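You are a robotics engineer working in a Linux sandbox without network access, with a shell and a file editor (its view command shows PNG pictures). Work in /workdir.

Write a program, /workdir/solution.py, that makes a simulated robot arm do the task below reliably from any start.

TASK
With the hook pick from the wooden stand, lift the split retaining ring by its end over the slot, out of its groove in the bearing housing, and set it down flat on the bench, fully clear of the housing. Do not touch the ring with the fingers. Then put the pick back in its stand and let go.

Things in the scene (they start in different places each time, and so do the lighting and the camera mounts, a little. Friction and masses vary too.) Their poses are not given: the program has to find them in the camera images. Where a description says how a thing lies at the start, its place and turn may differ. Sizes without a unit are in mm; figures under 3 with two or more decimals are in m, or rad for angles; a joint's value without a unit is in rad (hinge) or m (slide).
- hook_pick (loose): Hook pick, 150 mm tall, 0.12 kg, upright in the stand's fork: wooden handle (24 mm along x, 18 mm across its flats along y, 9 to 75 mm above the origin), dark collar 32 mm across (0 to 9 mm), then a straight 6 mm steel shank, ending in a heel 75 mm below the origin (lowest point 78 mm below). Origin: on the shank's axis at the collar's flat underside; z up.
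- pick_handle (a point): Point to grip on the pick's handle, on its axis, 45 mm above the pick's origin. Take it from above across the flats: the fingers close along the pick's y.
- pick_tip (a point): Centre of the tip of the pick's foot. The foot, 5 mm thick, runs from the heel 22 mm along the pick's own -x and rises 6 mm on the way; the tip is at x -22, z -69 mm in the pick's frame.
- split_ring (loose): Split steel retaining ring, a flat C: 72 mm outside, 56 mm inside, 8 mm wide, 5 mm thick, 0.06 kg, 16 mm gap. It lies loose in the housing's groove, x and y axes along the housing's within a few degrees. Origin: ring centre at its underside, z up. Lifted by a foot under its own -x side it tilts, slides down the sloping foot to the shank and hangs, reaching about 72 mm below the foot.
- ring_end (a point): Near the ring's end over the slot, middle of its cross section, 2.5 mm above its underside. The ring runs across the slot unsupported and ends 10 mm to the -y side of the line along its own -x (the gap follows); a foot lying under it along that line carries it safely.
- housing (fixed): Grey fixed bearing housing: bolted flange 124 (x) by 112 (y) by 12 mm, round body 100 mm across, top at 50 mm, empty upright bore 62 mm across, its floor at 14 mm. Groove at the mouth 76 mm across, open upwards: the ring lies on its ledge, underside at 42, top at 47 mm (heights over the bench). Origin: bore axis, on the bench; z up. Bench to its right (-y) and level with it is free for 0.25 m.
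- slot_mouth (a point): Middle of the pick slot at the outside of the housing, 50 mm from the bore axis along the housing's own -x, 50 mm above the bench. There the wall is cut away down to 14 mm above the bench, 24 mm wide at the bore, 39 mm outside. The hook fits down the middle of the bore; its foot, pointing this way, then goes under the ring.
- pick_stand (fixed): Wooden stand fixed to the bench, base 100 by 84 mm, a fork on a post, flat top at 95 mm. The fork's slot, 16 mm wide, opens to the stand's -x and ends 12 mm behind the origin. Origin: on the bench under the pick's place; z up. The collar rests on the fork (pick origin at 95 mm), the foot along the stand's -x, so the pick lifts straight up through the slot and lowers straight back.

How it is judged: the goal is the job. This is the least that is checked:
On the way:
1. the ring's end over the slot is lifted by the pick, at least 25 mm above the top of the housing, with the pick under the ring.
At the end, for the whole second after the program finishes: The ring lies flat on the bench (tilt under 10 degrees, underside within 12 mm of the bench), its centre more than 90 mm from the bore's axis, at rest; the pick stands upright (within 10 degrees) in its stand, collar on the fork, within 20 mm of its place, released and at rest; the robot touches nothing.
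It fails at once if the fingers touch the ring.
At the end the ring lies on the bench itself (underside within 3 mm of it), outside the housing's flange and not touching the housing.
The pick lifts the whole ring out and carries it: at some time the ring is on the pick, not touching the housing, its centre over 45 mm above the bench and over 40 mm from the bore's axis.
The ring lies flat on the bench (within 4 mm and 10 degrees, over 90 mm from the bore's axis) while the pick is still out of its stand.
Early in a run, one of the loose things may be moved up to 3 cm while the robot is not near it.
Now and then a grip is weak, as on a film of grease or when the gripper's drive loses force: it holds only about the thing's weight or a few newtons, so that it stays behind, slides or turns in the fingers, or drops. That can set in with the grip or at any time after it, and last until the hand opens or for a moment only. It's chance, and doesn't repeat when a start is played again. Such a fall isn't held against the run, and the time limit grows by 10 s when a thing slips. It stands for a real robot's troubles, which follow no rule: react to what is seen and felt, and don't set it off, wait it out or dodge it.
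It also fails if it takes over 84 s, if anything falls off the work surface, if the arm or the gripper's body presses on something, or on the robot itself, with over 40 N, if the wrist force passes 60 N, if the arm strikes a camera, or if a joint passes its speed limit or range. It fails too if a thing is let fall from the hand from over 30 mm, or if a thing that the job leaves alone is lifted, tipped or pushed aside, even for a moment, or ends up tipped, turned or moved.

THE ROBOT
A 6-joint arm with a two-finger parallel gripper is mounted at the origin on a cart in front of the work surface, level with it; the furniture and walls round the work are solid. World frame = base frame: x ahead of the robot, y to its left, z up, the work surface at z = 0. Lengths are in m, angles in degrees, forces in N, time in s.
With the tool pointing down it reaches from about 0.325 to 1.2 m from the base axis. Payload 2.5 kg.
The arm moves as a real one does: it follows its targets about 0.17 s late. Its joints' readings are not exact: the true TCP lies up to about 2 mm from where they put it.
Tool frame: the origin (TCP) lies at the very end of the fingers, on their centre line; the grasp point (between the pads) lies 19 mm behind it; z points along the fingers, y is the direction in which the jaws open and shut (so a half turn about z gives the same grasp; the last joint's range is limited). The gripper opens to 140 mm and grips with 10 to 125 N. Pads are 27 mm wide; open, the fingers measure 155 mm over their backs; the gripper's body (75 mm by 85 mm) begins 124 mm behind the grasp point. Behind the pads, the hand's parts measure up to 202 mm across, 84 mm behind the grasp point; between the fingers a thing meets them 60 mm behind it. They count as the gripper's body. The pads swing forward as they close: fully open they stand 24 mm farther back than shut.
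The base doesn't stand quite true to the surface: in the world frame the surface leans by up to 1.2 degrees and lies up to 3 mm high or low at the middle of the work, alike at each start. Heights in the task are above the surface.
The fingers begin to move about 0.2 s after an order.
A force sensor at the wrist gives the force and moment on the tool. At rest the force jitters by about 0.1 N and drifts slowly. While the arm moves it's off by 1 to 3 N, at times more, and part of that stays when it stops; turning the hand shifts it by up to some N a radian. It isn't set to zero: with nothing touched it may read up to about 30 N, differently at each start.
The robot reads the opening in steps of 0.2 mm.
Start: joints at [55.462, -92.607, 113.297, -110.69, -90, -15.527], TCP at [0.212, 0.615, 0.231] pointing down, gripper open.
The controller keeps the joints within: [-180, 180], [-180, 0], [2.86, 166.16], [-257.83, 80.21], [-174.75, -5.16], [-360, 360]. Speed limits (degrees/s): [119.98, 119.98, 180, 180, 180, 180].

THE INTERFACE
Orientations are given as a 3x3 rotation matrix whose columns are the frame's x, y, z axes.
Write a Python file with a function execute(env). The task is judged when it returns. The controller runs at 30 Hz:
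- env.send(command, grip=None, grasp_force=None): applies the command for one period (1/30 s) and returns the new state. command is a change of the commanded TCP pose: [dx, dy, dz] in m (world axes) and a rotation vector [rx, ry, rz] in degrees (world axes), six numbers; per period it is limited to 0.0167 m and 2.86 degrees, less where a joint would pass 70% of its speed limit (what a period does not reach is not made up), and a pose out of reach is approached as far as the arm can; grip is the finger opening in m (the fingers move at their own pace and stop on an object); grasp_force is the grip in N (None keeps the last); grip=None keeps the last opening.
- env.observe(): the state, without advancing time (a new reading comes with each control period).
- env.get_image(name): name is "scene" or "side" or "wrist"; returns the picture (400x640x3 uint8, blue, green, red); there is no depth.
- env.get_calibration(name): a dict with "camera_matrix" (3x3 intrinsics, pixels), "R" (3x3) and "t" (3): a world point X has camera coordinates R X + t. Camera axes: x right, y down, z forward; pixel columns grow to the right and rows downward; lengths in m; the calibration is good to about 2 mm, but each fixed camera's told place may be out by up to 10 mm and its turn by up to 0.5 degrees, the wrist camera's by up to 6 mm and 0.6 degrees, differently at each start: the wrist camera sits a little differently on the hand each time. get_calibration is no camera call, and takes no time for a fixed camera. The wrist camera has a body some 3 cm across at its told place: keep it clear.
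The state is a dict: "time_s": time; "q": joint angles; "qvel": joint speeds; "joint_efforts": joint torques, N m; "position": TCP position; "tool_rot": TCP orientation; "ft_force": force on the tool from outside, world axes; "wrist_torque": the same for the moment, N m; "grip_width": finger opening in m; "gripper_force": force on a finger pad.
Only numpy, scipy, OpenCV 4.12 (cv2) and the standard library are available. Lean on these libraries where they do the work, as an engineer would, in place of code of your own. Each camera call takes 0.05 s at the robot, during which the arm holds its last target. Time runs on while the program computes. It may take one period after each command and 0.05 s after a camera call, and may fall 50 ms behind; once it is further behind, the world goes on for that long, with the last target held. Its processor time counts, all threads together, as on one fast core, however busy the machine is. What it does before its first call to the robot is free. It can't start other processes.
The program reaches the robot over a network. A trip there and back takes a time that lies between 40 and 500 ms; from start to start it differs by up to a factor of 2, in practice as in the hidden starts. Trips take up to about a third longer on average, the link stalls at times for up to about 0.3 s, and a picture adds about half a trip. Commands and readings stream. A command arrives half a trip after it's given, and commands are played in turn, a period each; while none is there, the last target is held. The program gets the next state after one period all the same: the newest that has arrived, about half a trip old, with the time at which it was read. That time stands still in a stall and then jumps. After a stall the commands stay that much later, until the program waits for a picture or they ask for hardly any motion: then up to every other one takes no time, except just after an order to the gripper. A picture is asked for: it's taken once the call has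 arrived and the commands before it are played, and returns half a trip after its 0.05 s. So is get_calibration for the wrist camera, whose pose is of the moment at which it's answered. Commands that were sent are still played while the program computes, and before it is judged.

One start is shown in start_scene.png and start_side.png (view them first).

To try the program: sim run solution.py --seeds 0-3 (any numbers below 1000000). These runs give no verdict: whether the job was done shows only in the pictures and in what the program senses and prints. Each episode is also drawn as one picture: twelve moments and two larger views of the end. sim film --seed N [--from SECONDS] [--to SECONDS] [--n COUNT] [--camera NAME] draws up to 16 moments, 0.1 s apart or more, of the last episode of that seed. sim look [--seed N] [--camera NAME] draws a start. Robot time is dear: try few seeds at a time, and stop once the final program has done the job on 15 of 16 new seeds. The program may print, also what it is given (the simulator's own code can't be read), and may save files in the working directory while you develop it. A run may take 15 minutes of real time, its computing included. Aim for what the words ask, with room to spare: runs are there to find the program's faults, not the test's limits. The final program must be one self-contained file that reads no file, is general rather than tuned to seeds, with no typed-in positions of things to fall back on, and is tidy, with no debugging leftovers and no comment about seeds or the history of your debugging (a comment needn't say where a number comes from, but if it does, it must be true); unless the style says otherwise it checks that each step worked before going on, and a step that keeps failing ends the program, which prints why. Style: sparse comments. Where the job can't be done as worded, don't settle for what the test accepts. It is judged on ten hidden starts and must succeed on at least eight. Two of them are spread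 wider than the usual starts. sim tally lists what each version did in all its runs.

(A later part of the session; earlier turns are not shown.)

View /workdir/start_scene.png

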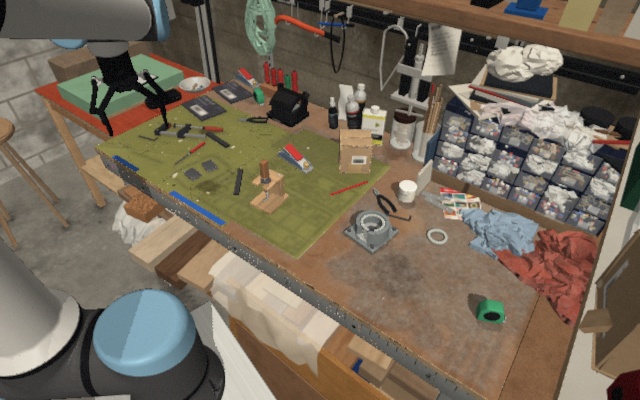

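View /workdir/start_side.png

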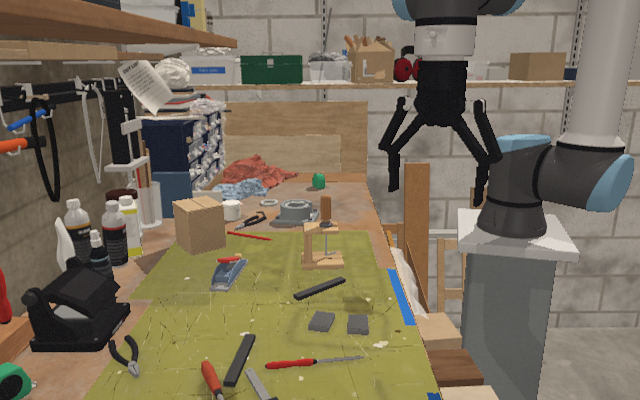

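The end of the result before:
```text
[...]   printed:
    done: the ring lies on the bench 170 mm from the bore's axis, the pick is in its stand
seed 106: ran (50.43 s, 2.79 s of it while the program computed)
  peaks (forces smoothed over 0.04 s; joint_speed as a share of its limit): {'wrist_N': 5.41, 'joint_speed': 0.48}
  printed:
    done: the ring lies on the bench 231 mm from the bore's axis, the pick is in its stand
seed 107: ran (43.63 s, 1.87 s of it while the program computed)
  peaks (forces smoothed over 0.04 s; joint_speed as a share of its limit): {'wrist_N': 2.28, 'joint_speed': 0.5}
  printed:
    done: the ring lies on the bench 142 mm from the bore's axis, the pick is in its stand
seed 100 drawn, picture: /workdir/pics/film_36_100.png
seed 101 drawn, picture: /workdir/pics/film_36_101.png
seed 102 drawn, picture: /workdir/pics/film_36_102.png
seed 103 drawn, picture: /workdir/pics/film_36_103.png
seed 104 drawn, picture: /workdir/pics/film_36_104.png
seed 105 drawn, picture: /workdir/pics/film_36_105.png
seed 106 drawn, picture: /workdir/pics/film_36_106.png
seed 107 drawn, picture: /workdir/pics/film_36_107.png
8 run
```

```bash
cd /workdir; ls pics | tail -20; sim tally | tail -15; wc solution.py
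```

View /workdir/pics/film_36_106.png

```text
look_39.png
look_4.png
look_40.png
look_41.png
look_42.png
look_43.png
look_5.png
look_6.png
look_7.png
look_8.png
look_9.png
part_0_1.png
part_1_1.png
part_2_2.png
part_3_2.png
part_4_3.png
part_5_8.png
part_6_7.png
part_7_8.png
part_8_12.png
versions 1-10: 17 runs
version 11, b.py: 1 runs, on seeds 10; peak wrist force 36 N, highest fall 1 mm, largest shift of a thing to be left alone 0 mm
version 12, a.py: 1 runs, on seeds 9; peak wrist force 6 N, highest fall 88 mm, largest shift of a thing to be left alone 0 mm
version 13, b.py: 1 runs, on seeds 10; peak wrist force 6 N, highest fall 2 mm, largest shift of a thing to be left alone 0 mm
version 14, a.py: 1 runs, on seeds 11; peak wrist force 3 N, highest fall 28 mm, largest shift of a thing to be left alone 0 mm
version 15, b.py: 1 runs, on seeds 12; peak wrist force 2 N, highest fall 34 mm, largest shift of a thing to be left alone 0 mm
version 16, c.py: 1 runs, on seeds 13; peak wrist force 67 N, highest fall 91 mm, largest shift of a thing to be left alone 0 mm
version 17, e.py: 1 runs, on seeds 14; peak wrist force 6 N, highest fall 94 mm, largest shift of a thing to be left alone 0 mm
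version 18, b.py: 1 runs, on seeds 12; peak wrist force 66 N, highest fall 34 mm, largest shift of a thing to be left alone 0 mm
version 19, c.py: 1 runs, on seeds 13; peak wrist force 11 N, highest fall 1 mm, largest shift of a thing to be left alone 0 mm
version 20, e.py: 1 runs, on seeds 15; peak wrist force 7 N, highest fall 21 mm, largest shift of a thing to be left alone 0 mm
version 21, b.py: 1 runs, on seeds 12; peak wrist force 7 N, highest fall 35 mm, largest shift of a thing to be left alone 0 mm
version 22, solution.py as it stands: 8 runs, on seeds 100-107; peak wrist force 5 N, highest fall 1 mm, largest shift of a thing to be left alone 0 mm
 1065  6292 50430 solution.py
```

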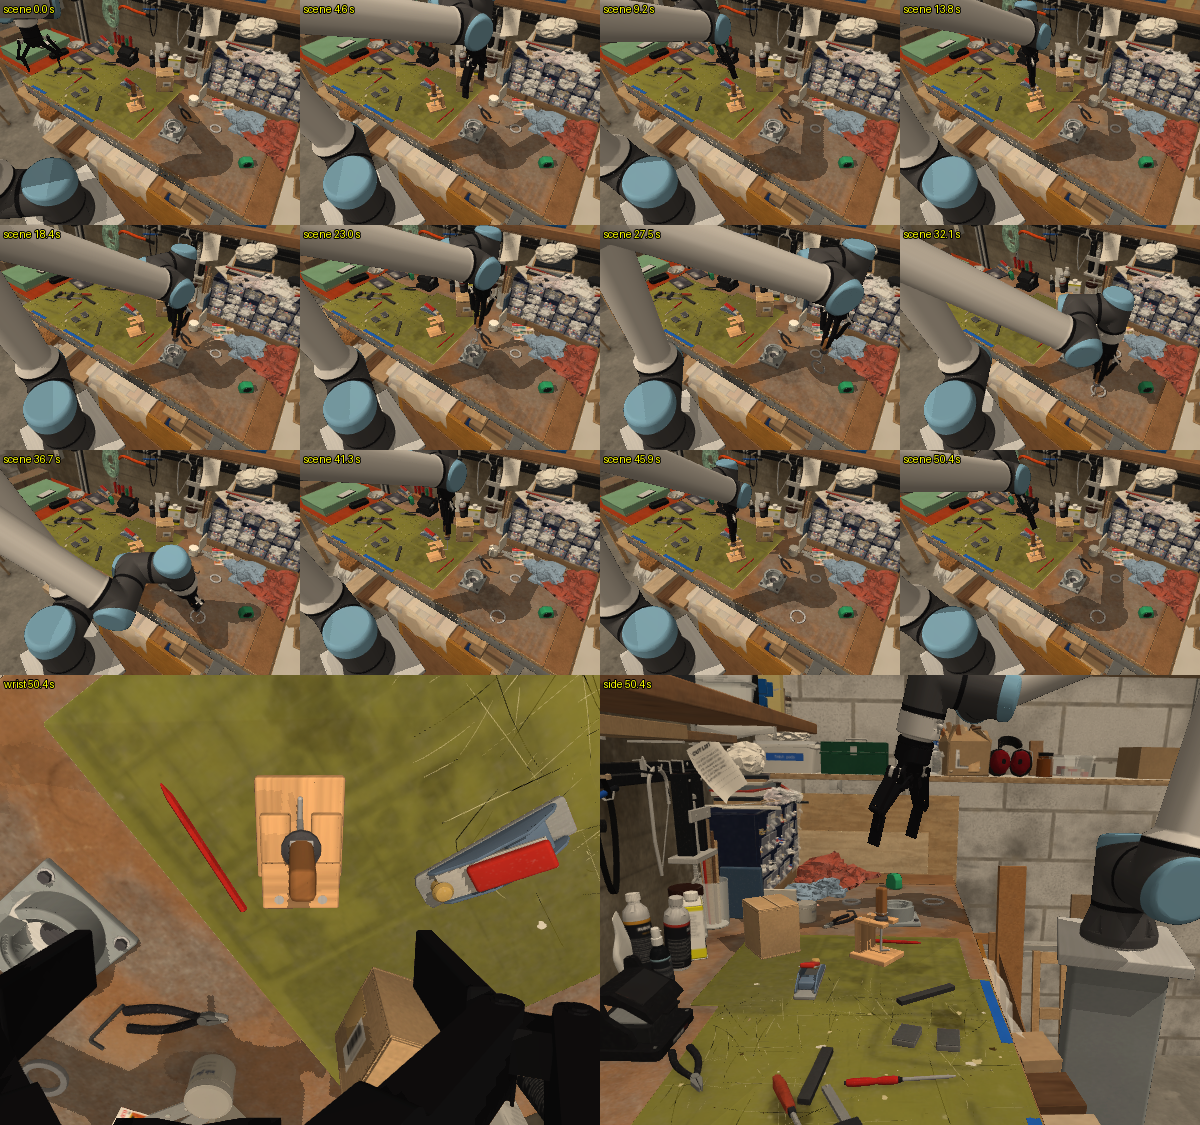

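```bash
cd /workdir; sim run solution.py --seeds 108-115 2>&1 | tail -60
```

```text
seed 108: ran (50.36 s, 2.21 s of it while the program computed)
  peaks (forces smoothed over 0.04 s; joint_speed as a share of its limit): {'wrist_N': 5.05, 'joint_speed': 0.42}
  printed:
    done: the ring lies on the bench 201 mm from the bore's axis, the pick is in its stand
seed 109: ran (46.3 s, 1.74 s of it while the program computed)
  peaks (forces smoothed over 0.04 s; joint_speed as a share of its limit): {'wrist_N': 2.37, 'joint_speed': 0.42}
  printed:
    done: the ring lies on the bench 169 mm from the bore's axis, the pick is in its stand
seed 110: ran (45.26 s, 1.43 s of it while the program computed)
  peaks (forces smoothed over 0.04 s; joint_speed as a share of its limit): {'wrist_N': 2.63, 'joint_speed': 0.45}
  printed:
    done: the ring lies on the bench 201 mm from the bore's axis, the pick is in its stand
seed 111: ran (46.66 s, 1.93 s of it while the program computed)
  peaks (forces smoothed over 0.04 s; joint_speed as a share of its limit): {'wrist_N': 3.07, 'joint_speed': 0.43}
  printed:
    done: the ring lies on the bench 141 mm from the bore's axis, the pick is in its stand
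seed 112: ran (44.96 s, 1.57 s of it while the program computed)
  peaks (forces smoothed over 0.04 s; joint_speed as a share of its limit): {'wrist_N': 2.65, 'joint_speed': 0.43}
  printed:
    done: the ring lies on the bench 171 mm from the bore's axis, the pick is in its stand
seed 113: ran (43.54 s, 1.57 s of it while the program computed)
  peaks (forces smoothed over 0.04 s; joint_speed as a share of its limit): {'wrist_N': 2.73, 'joint_speed': 0.43}
  printed:
    done: the ring lies on the bench 171 mm from the bore's axis, the pick is in its stand
seed 114: ran (44.98 s, 1.77 s of it while the program computed)
  peaks (forces smoothed over 0.04 s; joint_speed as a share of its limit): {'wrist_N': 2.45, 'joint_speed': 0.49}
  printed:
    done: the ring lies on the bench 140 mm from the bore's axis, the pick is in its stand
seed 115: ran (43.98 s, 1.57 s of it while the program computed)
  peaks (forces smoothed over 0.04 s; joint_speed as a share of its limit): {'wrist_N': 2.66, 'joint_speed': 0.42}
  printed:
    done: the ring lies on the bench 231 mm from the bore's axis, the pick is in its stand
seed 108 drawn, picture: /workdir/pics/film_44_108.png
seed 109 drawn, picture: /workdir/pics/film_44_109.png
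seed 110 drawn, picture: /workdir/pics/film_44_110.png
seed 111 drawn, picture: /workdir/pics/film_44_111.png
seed 112 drawn, picture: /workdir/pics/film_44_112.png
seed 113 drawn, picture: /workdir/pics/film_44_113.png
seed 114 drawn, picture: /workdir/pics/film_44_114.png
seed 115 drawn, picture: /workdir/pics/film_44_115.png
8 run
```

```bash
cd /workdir; cat > mont.py <<'E'
import cv2,numpy as np,glob
def tile(s):
    im=cv2.imread(sorted(glob.glob(f'pics/film_*_{s}.png'))[-1])
    a=cv2.resize(im[450:675,900:1200],(480,360),interpolation=cv2.INTER_CUBIC)
    b=cv2.resize(im[675:1125,0:600],(480,360),interpolation=cv2.INTER_AREA)
    t=np.hstack([a,b]);cv2.putText(t,str(s),(5,350),0,1,(0,255,255),2);return t
for n,b in(('A',100),('B',108)):
    cv2.imwrite(f'end{n}.png',np.vstack([np.hstack([tile(b+2*i),tile(b+2*i+1)]) for i in range(4)]))
E
python3 mont.py; sim tally | tail -2
```

View /workdir/endA.png

View /workdir/endB.png

```text
version 21, b.py: 1 runs, on seeds 12; peak wrist force 7 N, highest fall 35 mm, largest shift of a thing to be left alone 0 mm
version 22, solution.py as it stands: 16 runs, on seeds 100-115; peak wrist force 5 N, highest fall 1 mm, largest shift of a thing to be left alone 0 mm
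```

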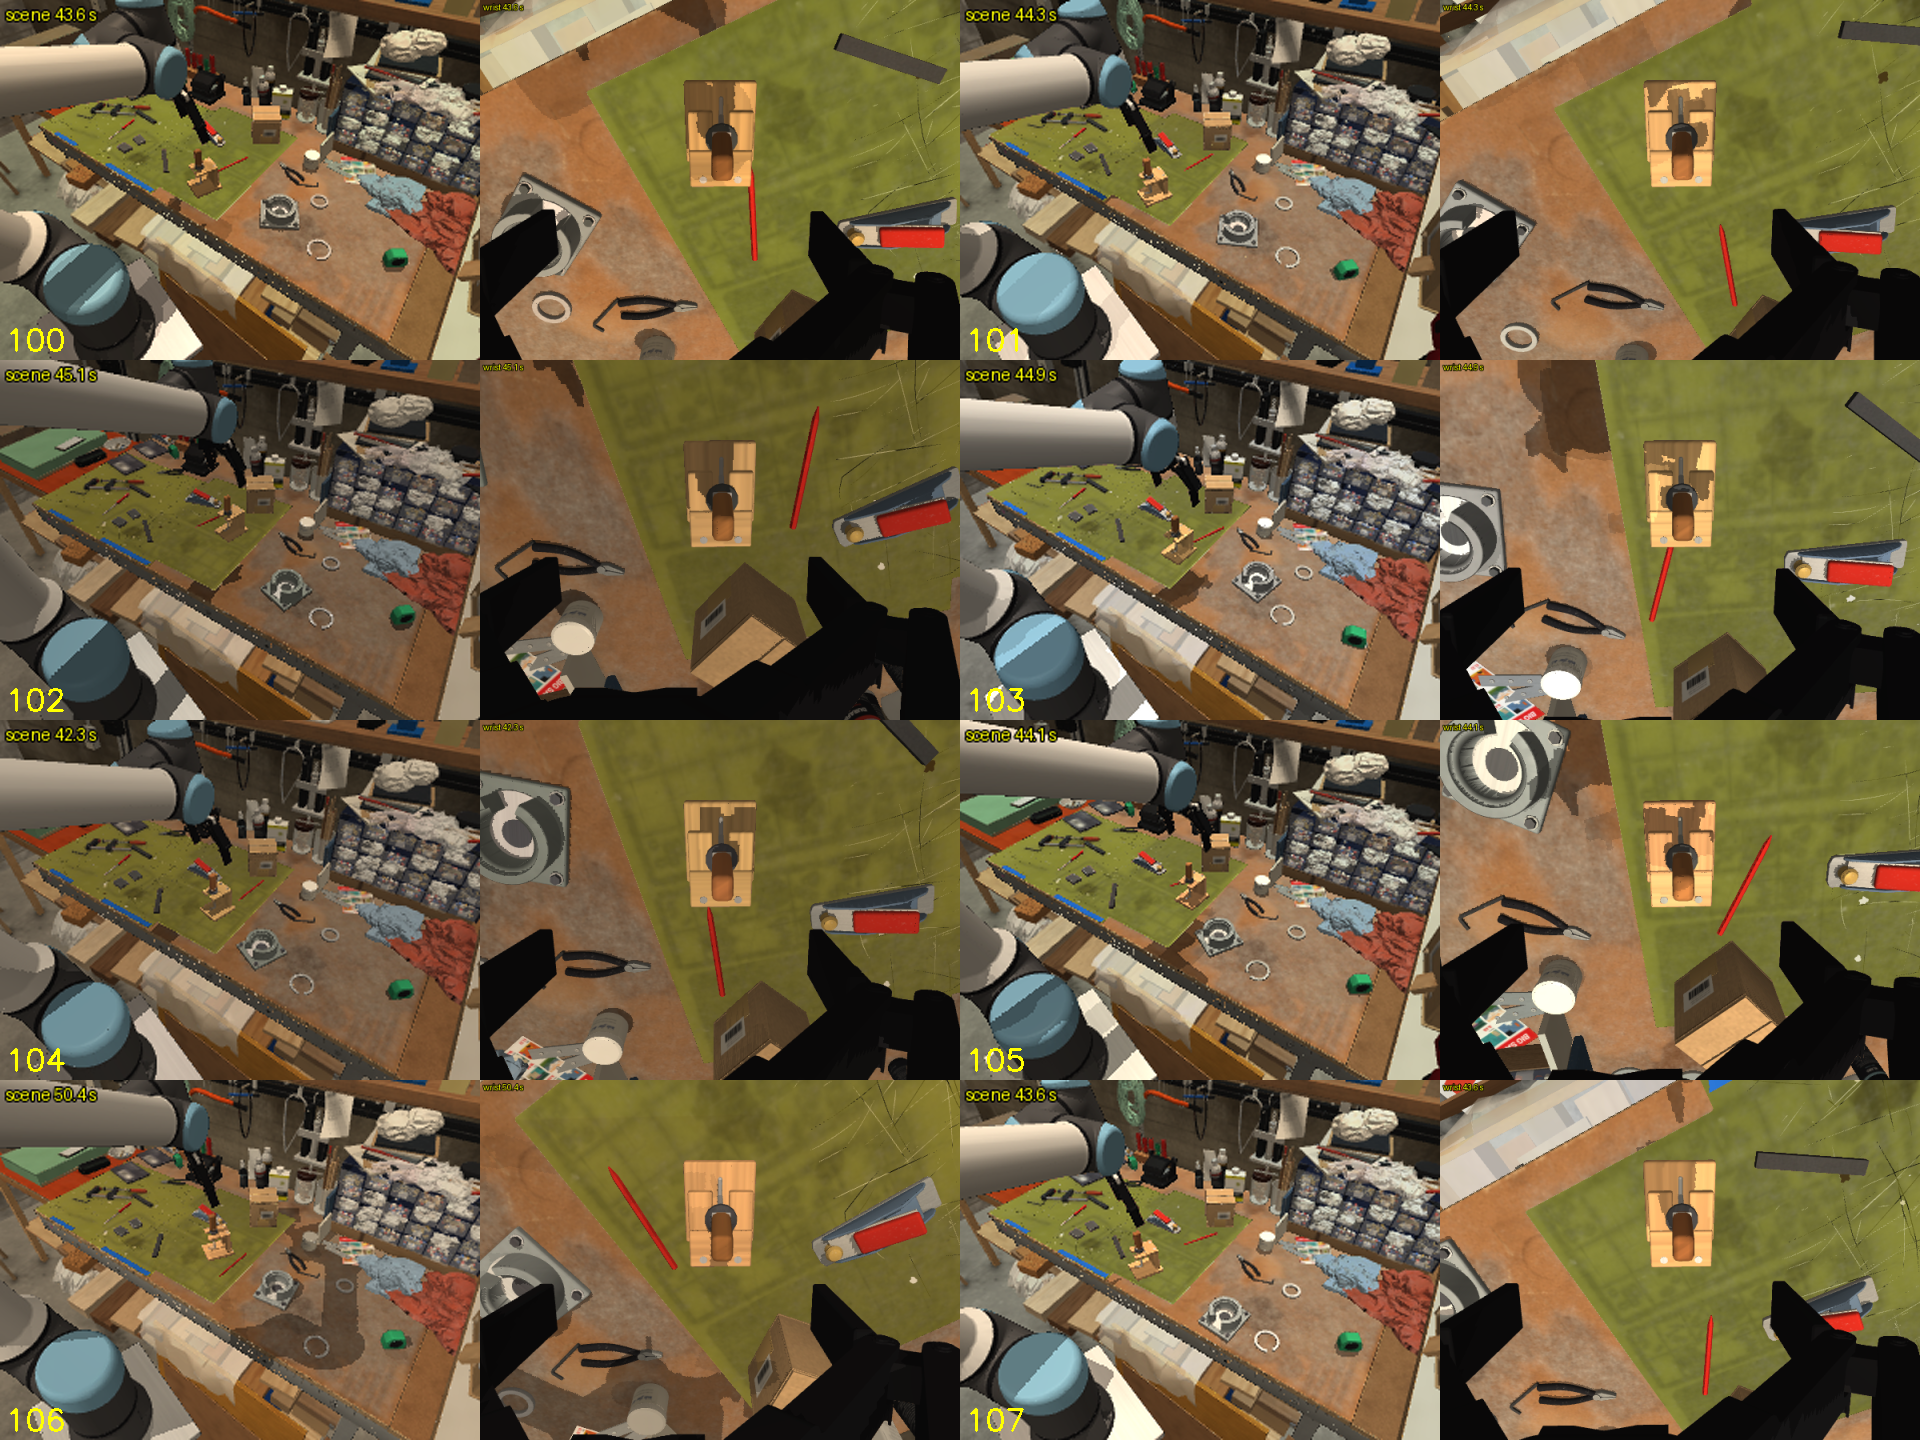

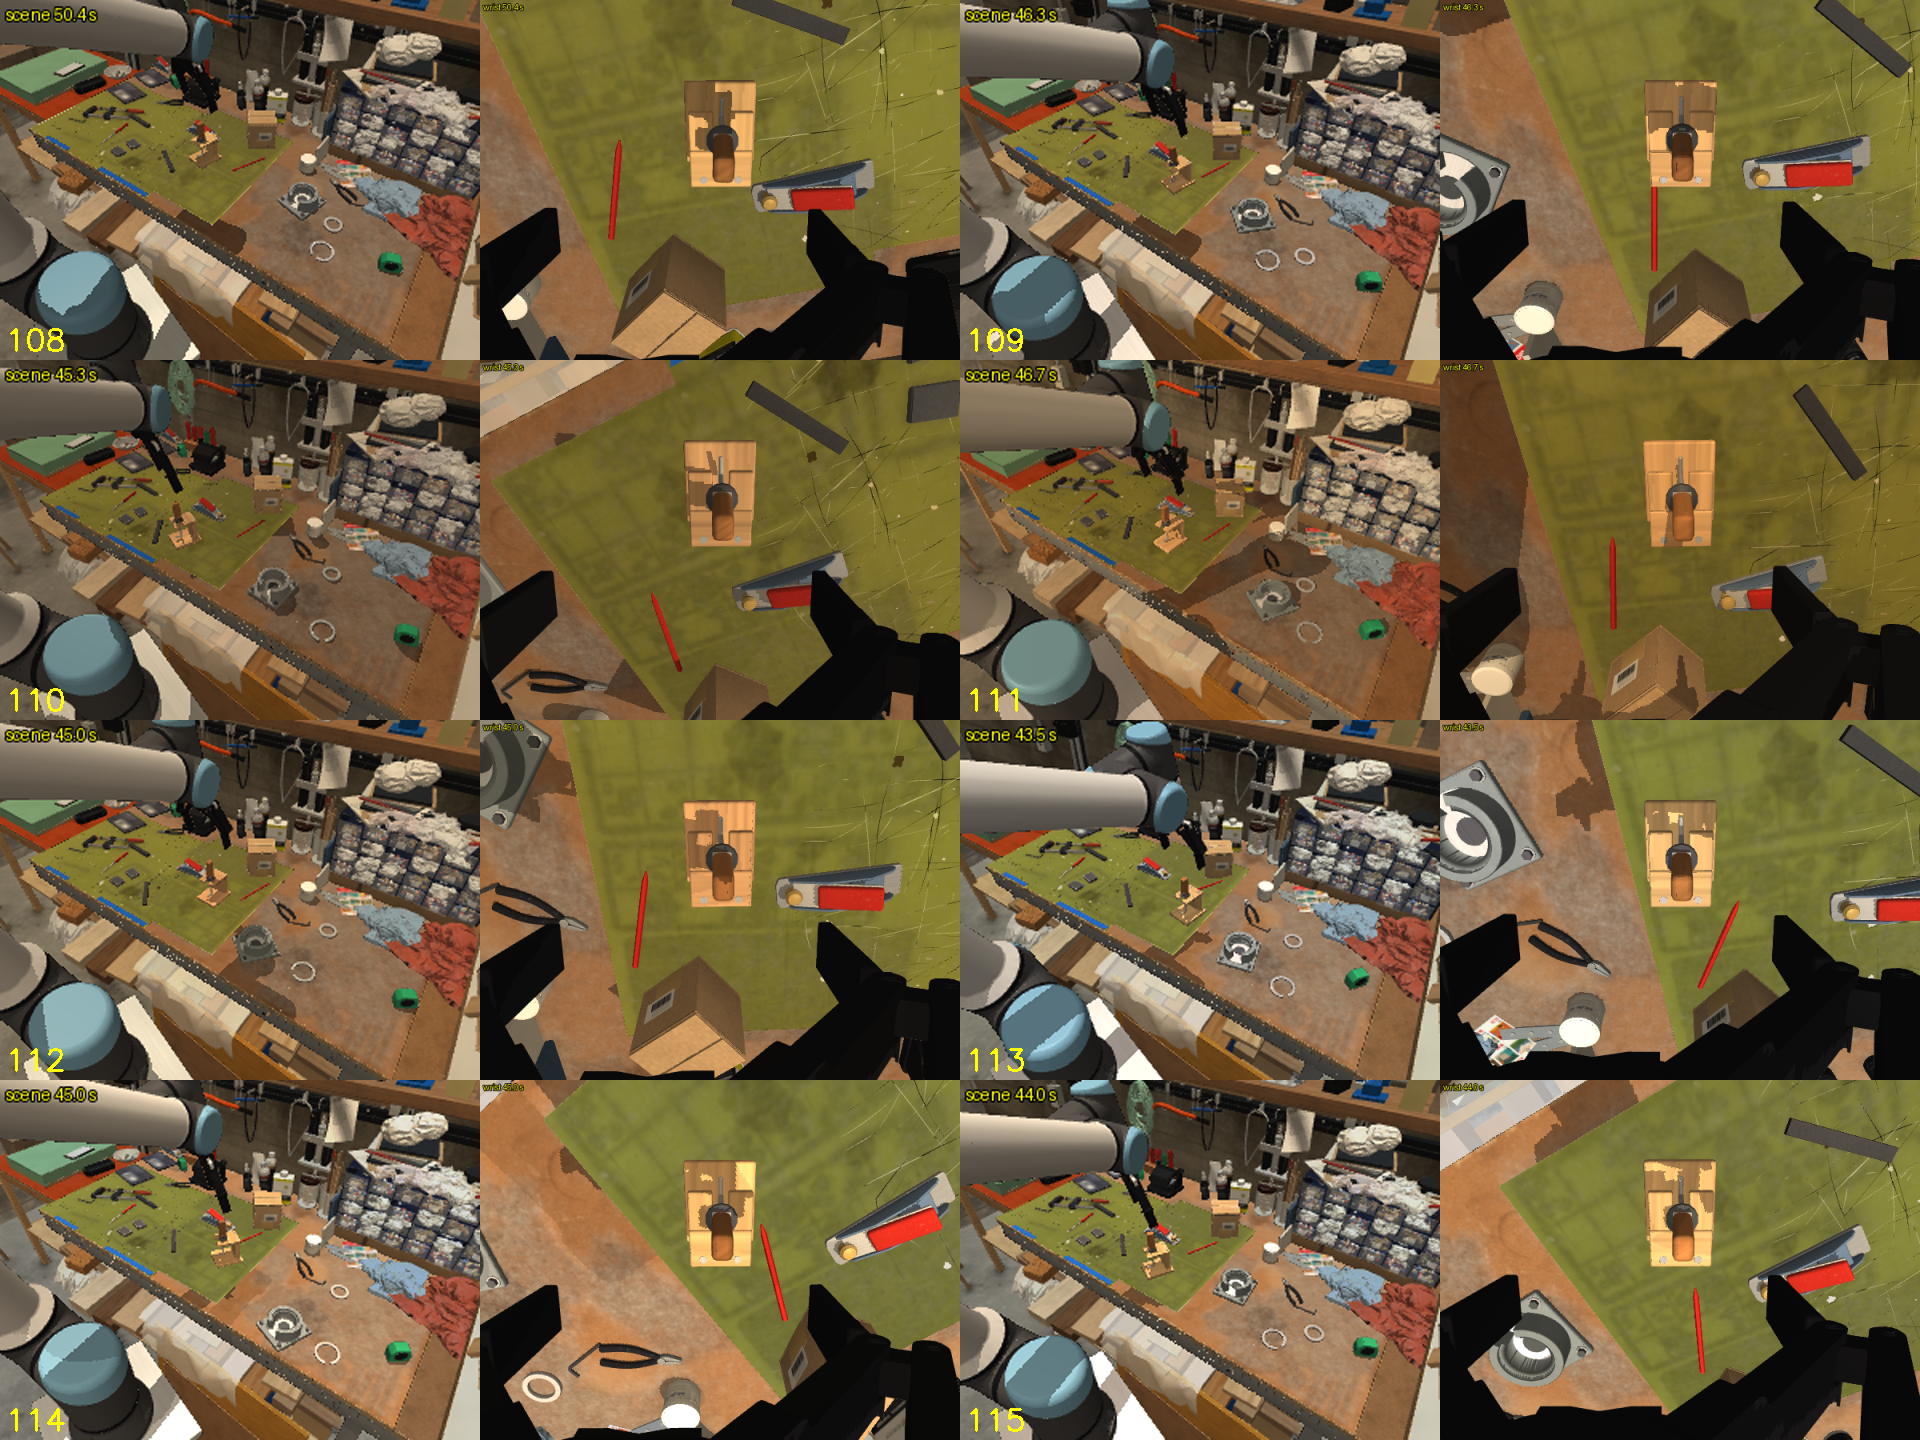

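```bash
cd /workdir; grep -nE "import |open\(|LOG|pickle|seed|debug|print\(" solution.py; echo; grep -n "#" solution.py; python3 -m pyflakes solution.py 2>&1 | head; sim tally | head -5
```

```text
2:import cv2
3:import numpy as np
4:from scipy.optimize import least_squares
5:from scipy.spatial import ConvexHull
6:from scipy.spatial.transform import Rotation, Slerp
974:                print("the foot met something while laying the ring")
1009:                print("the ring is not on the hook")
1049:                print(f"{arm.state['time_s']:.1f} s: {trouble}")
1063:        print(f"done: the ring lies on the bench {distance:.0f} mm from the bore's axis, the pick is in its stand")
1065:        print(f"stopped: {reason}")

29:# ---------------------------------------------------------------- frames
76:# ---------------------------------------------------------------- shapes (given in mm)
78:# Colours as (log R/G, log B/G), which shadows hardly change.
184:# ---------------------------------------------------------------- pictures
368:# ---------------------------------------------------------------- arm
372:SHELVES = np.array([[0.956, 0.293], [0.293, -0.956]])  # towards the shelves behind and to the right of the bench
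542:# ---------------------------------------------------------------- the job
544:HOLD = shift(z=26) @ turn("y", 180)  # the tool in the pick's frame; the camera is on the foot's side
546:HUNG = HEEL @ shift(-8.2, 0, -23) @ turn("y", 90) @ turn("z", 9)  # the hanging ring in the pick's frame
548:# Heel paths in mm. The lift follows the ring as it swings up about its far side.
550:# (x, z, m/s) about the ring's final centre. A ring that stands unloaded on its edge rolls until the gap
551:# lets the foot through, so it touches down on a quick, shallow glide that tips it over at once.
553:# (x, z, lean) Leaning the handle forward slopes the foot downwards, so it draws out without dragging the ring.
576:        self.ring_at = "groove"  # or "unknown", "bench", "flange"
577:        self.hold = self.first_hold = HOLD  # now, and when the fingers closed
578:        self.slip = self.seen = np.zeros(6)  # since then: the best estimate, and the wrist camera's own
581:    # ---- finding things
600:        # The flange is nearly square, so the slot decides which side is which.
608:        # x: errors of wrist and scene camera (6 each), plane (3), stand (3), housing (3), pick (3), ring (2),
609:        # and the stand's height over the plane.
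701:    # ---- holding the pick
834:    # ---- a fallen pick
890:        # The pads roll the handle on to its nearest flats.
939:    # ---- the ring
943:        slot = self.housing @ turn("z", -9)  # keeps the foot well away from the ring's gap
975:                self.hold, self.hold_known = shift(z=4) @ self.hold, False  # it must sit lower than thought
1001:    # ---- the whole job
versions 1-10: 17 runs
version 11, b.py: 1 runs, on seeds 10; peak wrist force 36 N, highest fall 1 mm, largest shift of a thing to be left alone 0 mm
version 12, a.py: 1 runs, on seeds 9; peak wrist force 6 N, highest fall 88 mm, largest shift of a thing to be left alone 0 mm
version 13, b.py: 1 runs, on seeds 10; peak wrist force 6 N, highest fall 2 mm, largest shift of a thing to be left alone 0 mm
version 14, a.py: 1 runs, on seeds 11; peak wrist force 3 N, highest fall 28 mm, largest shift of a thing to be left alone 0 mm
```

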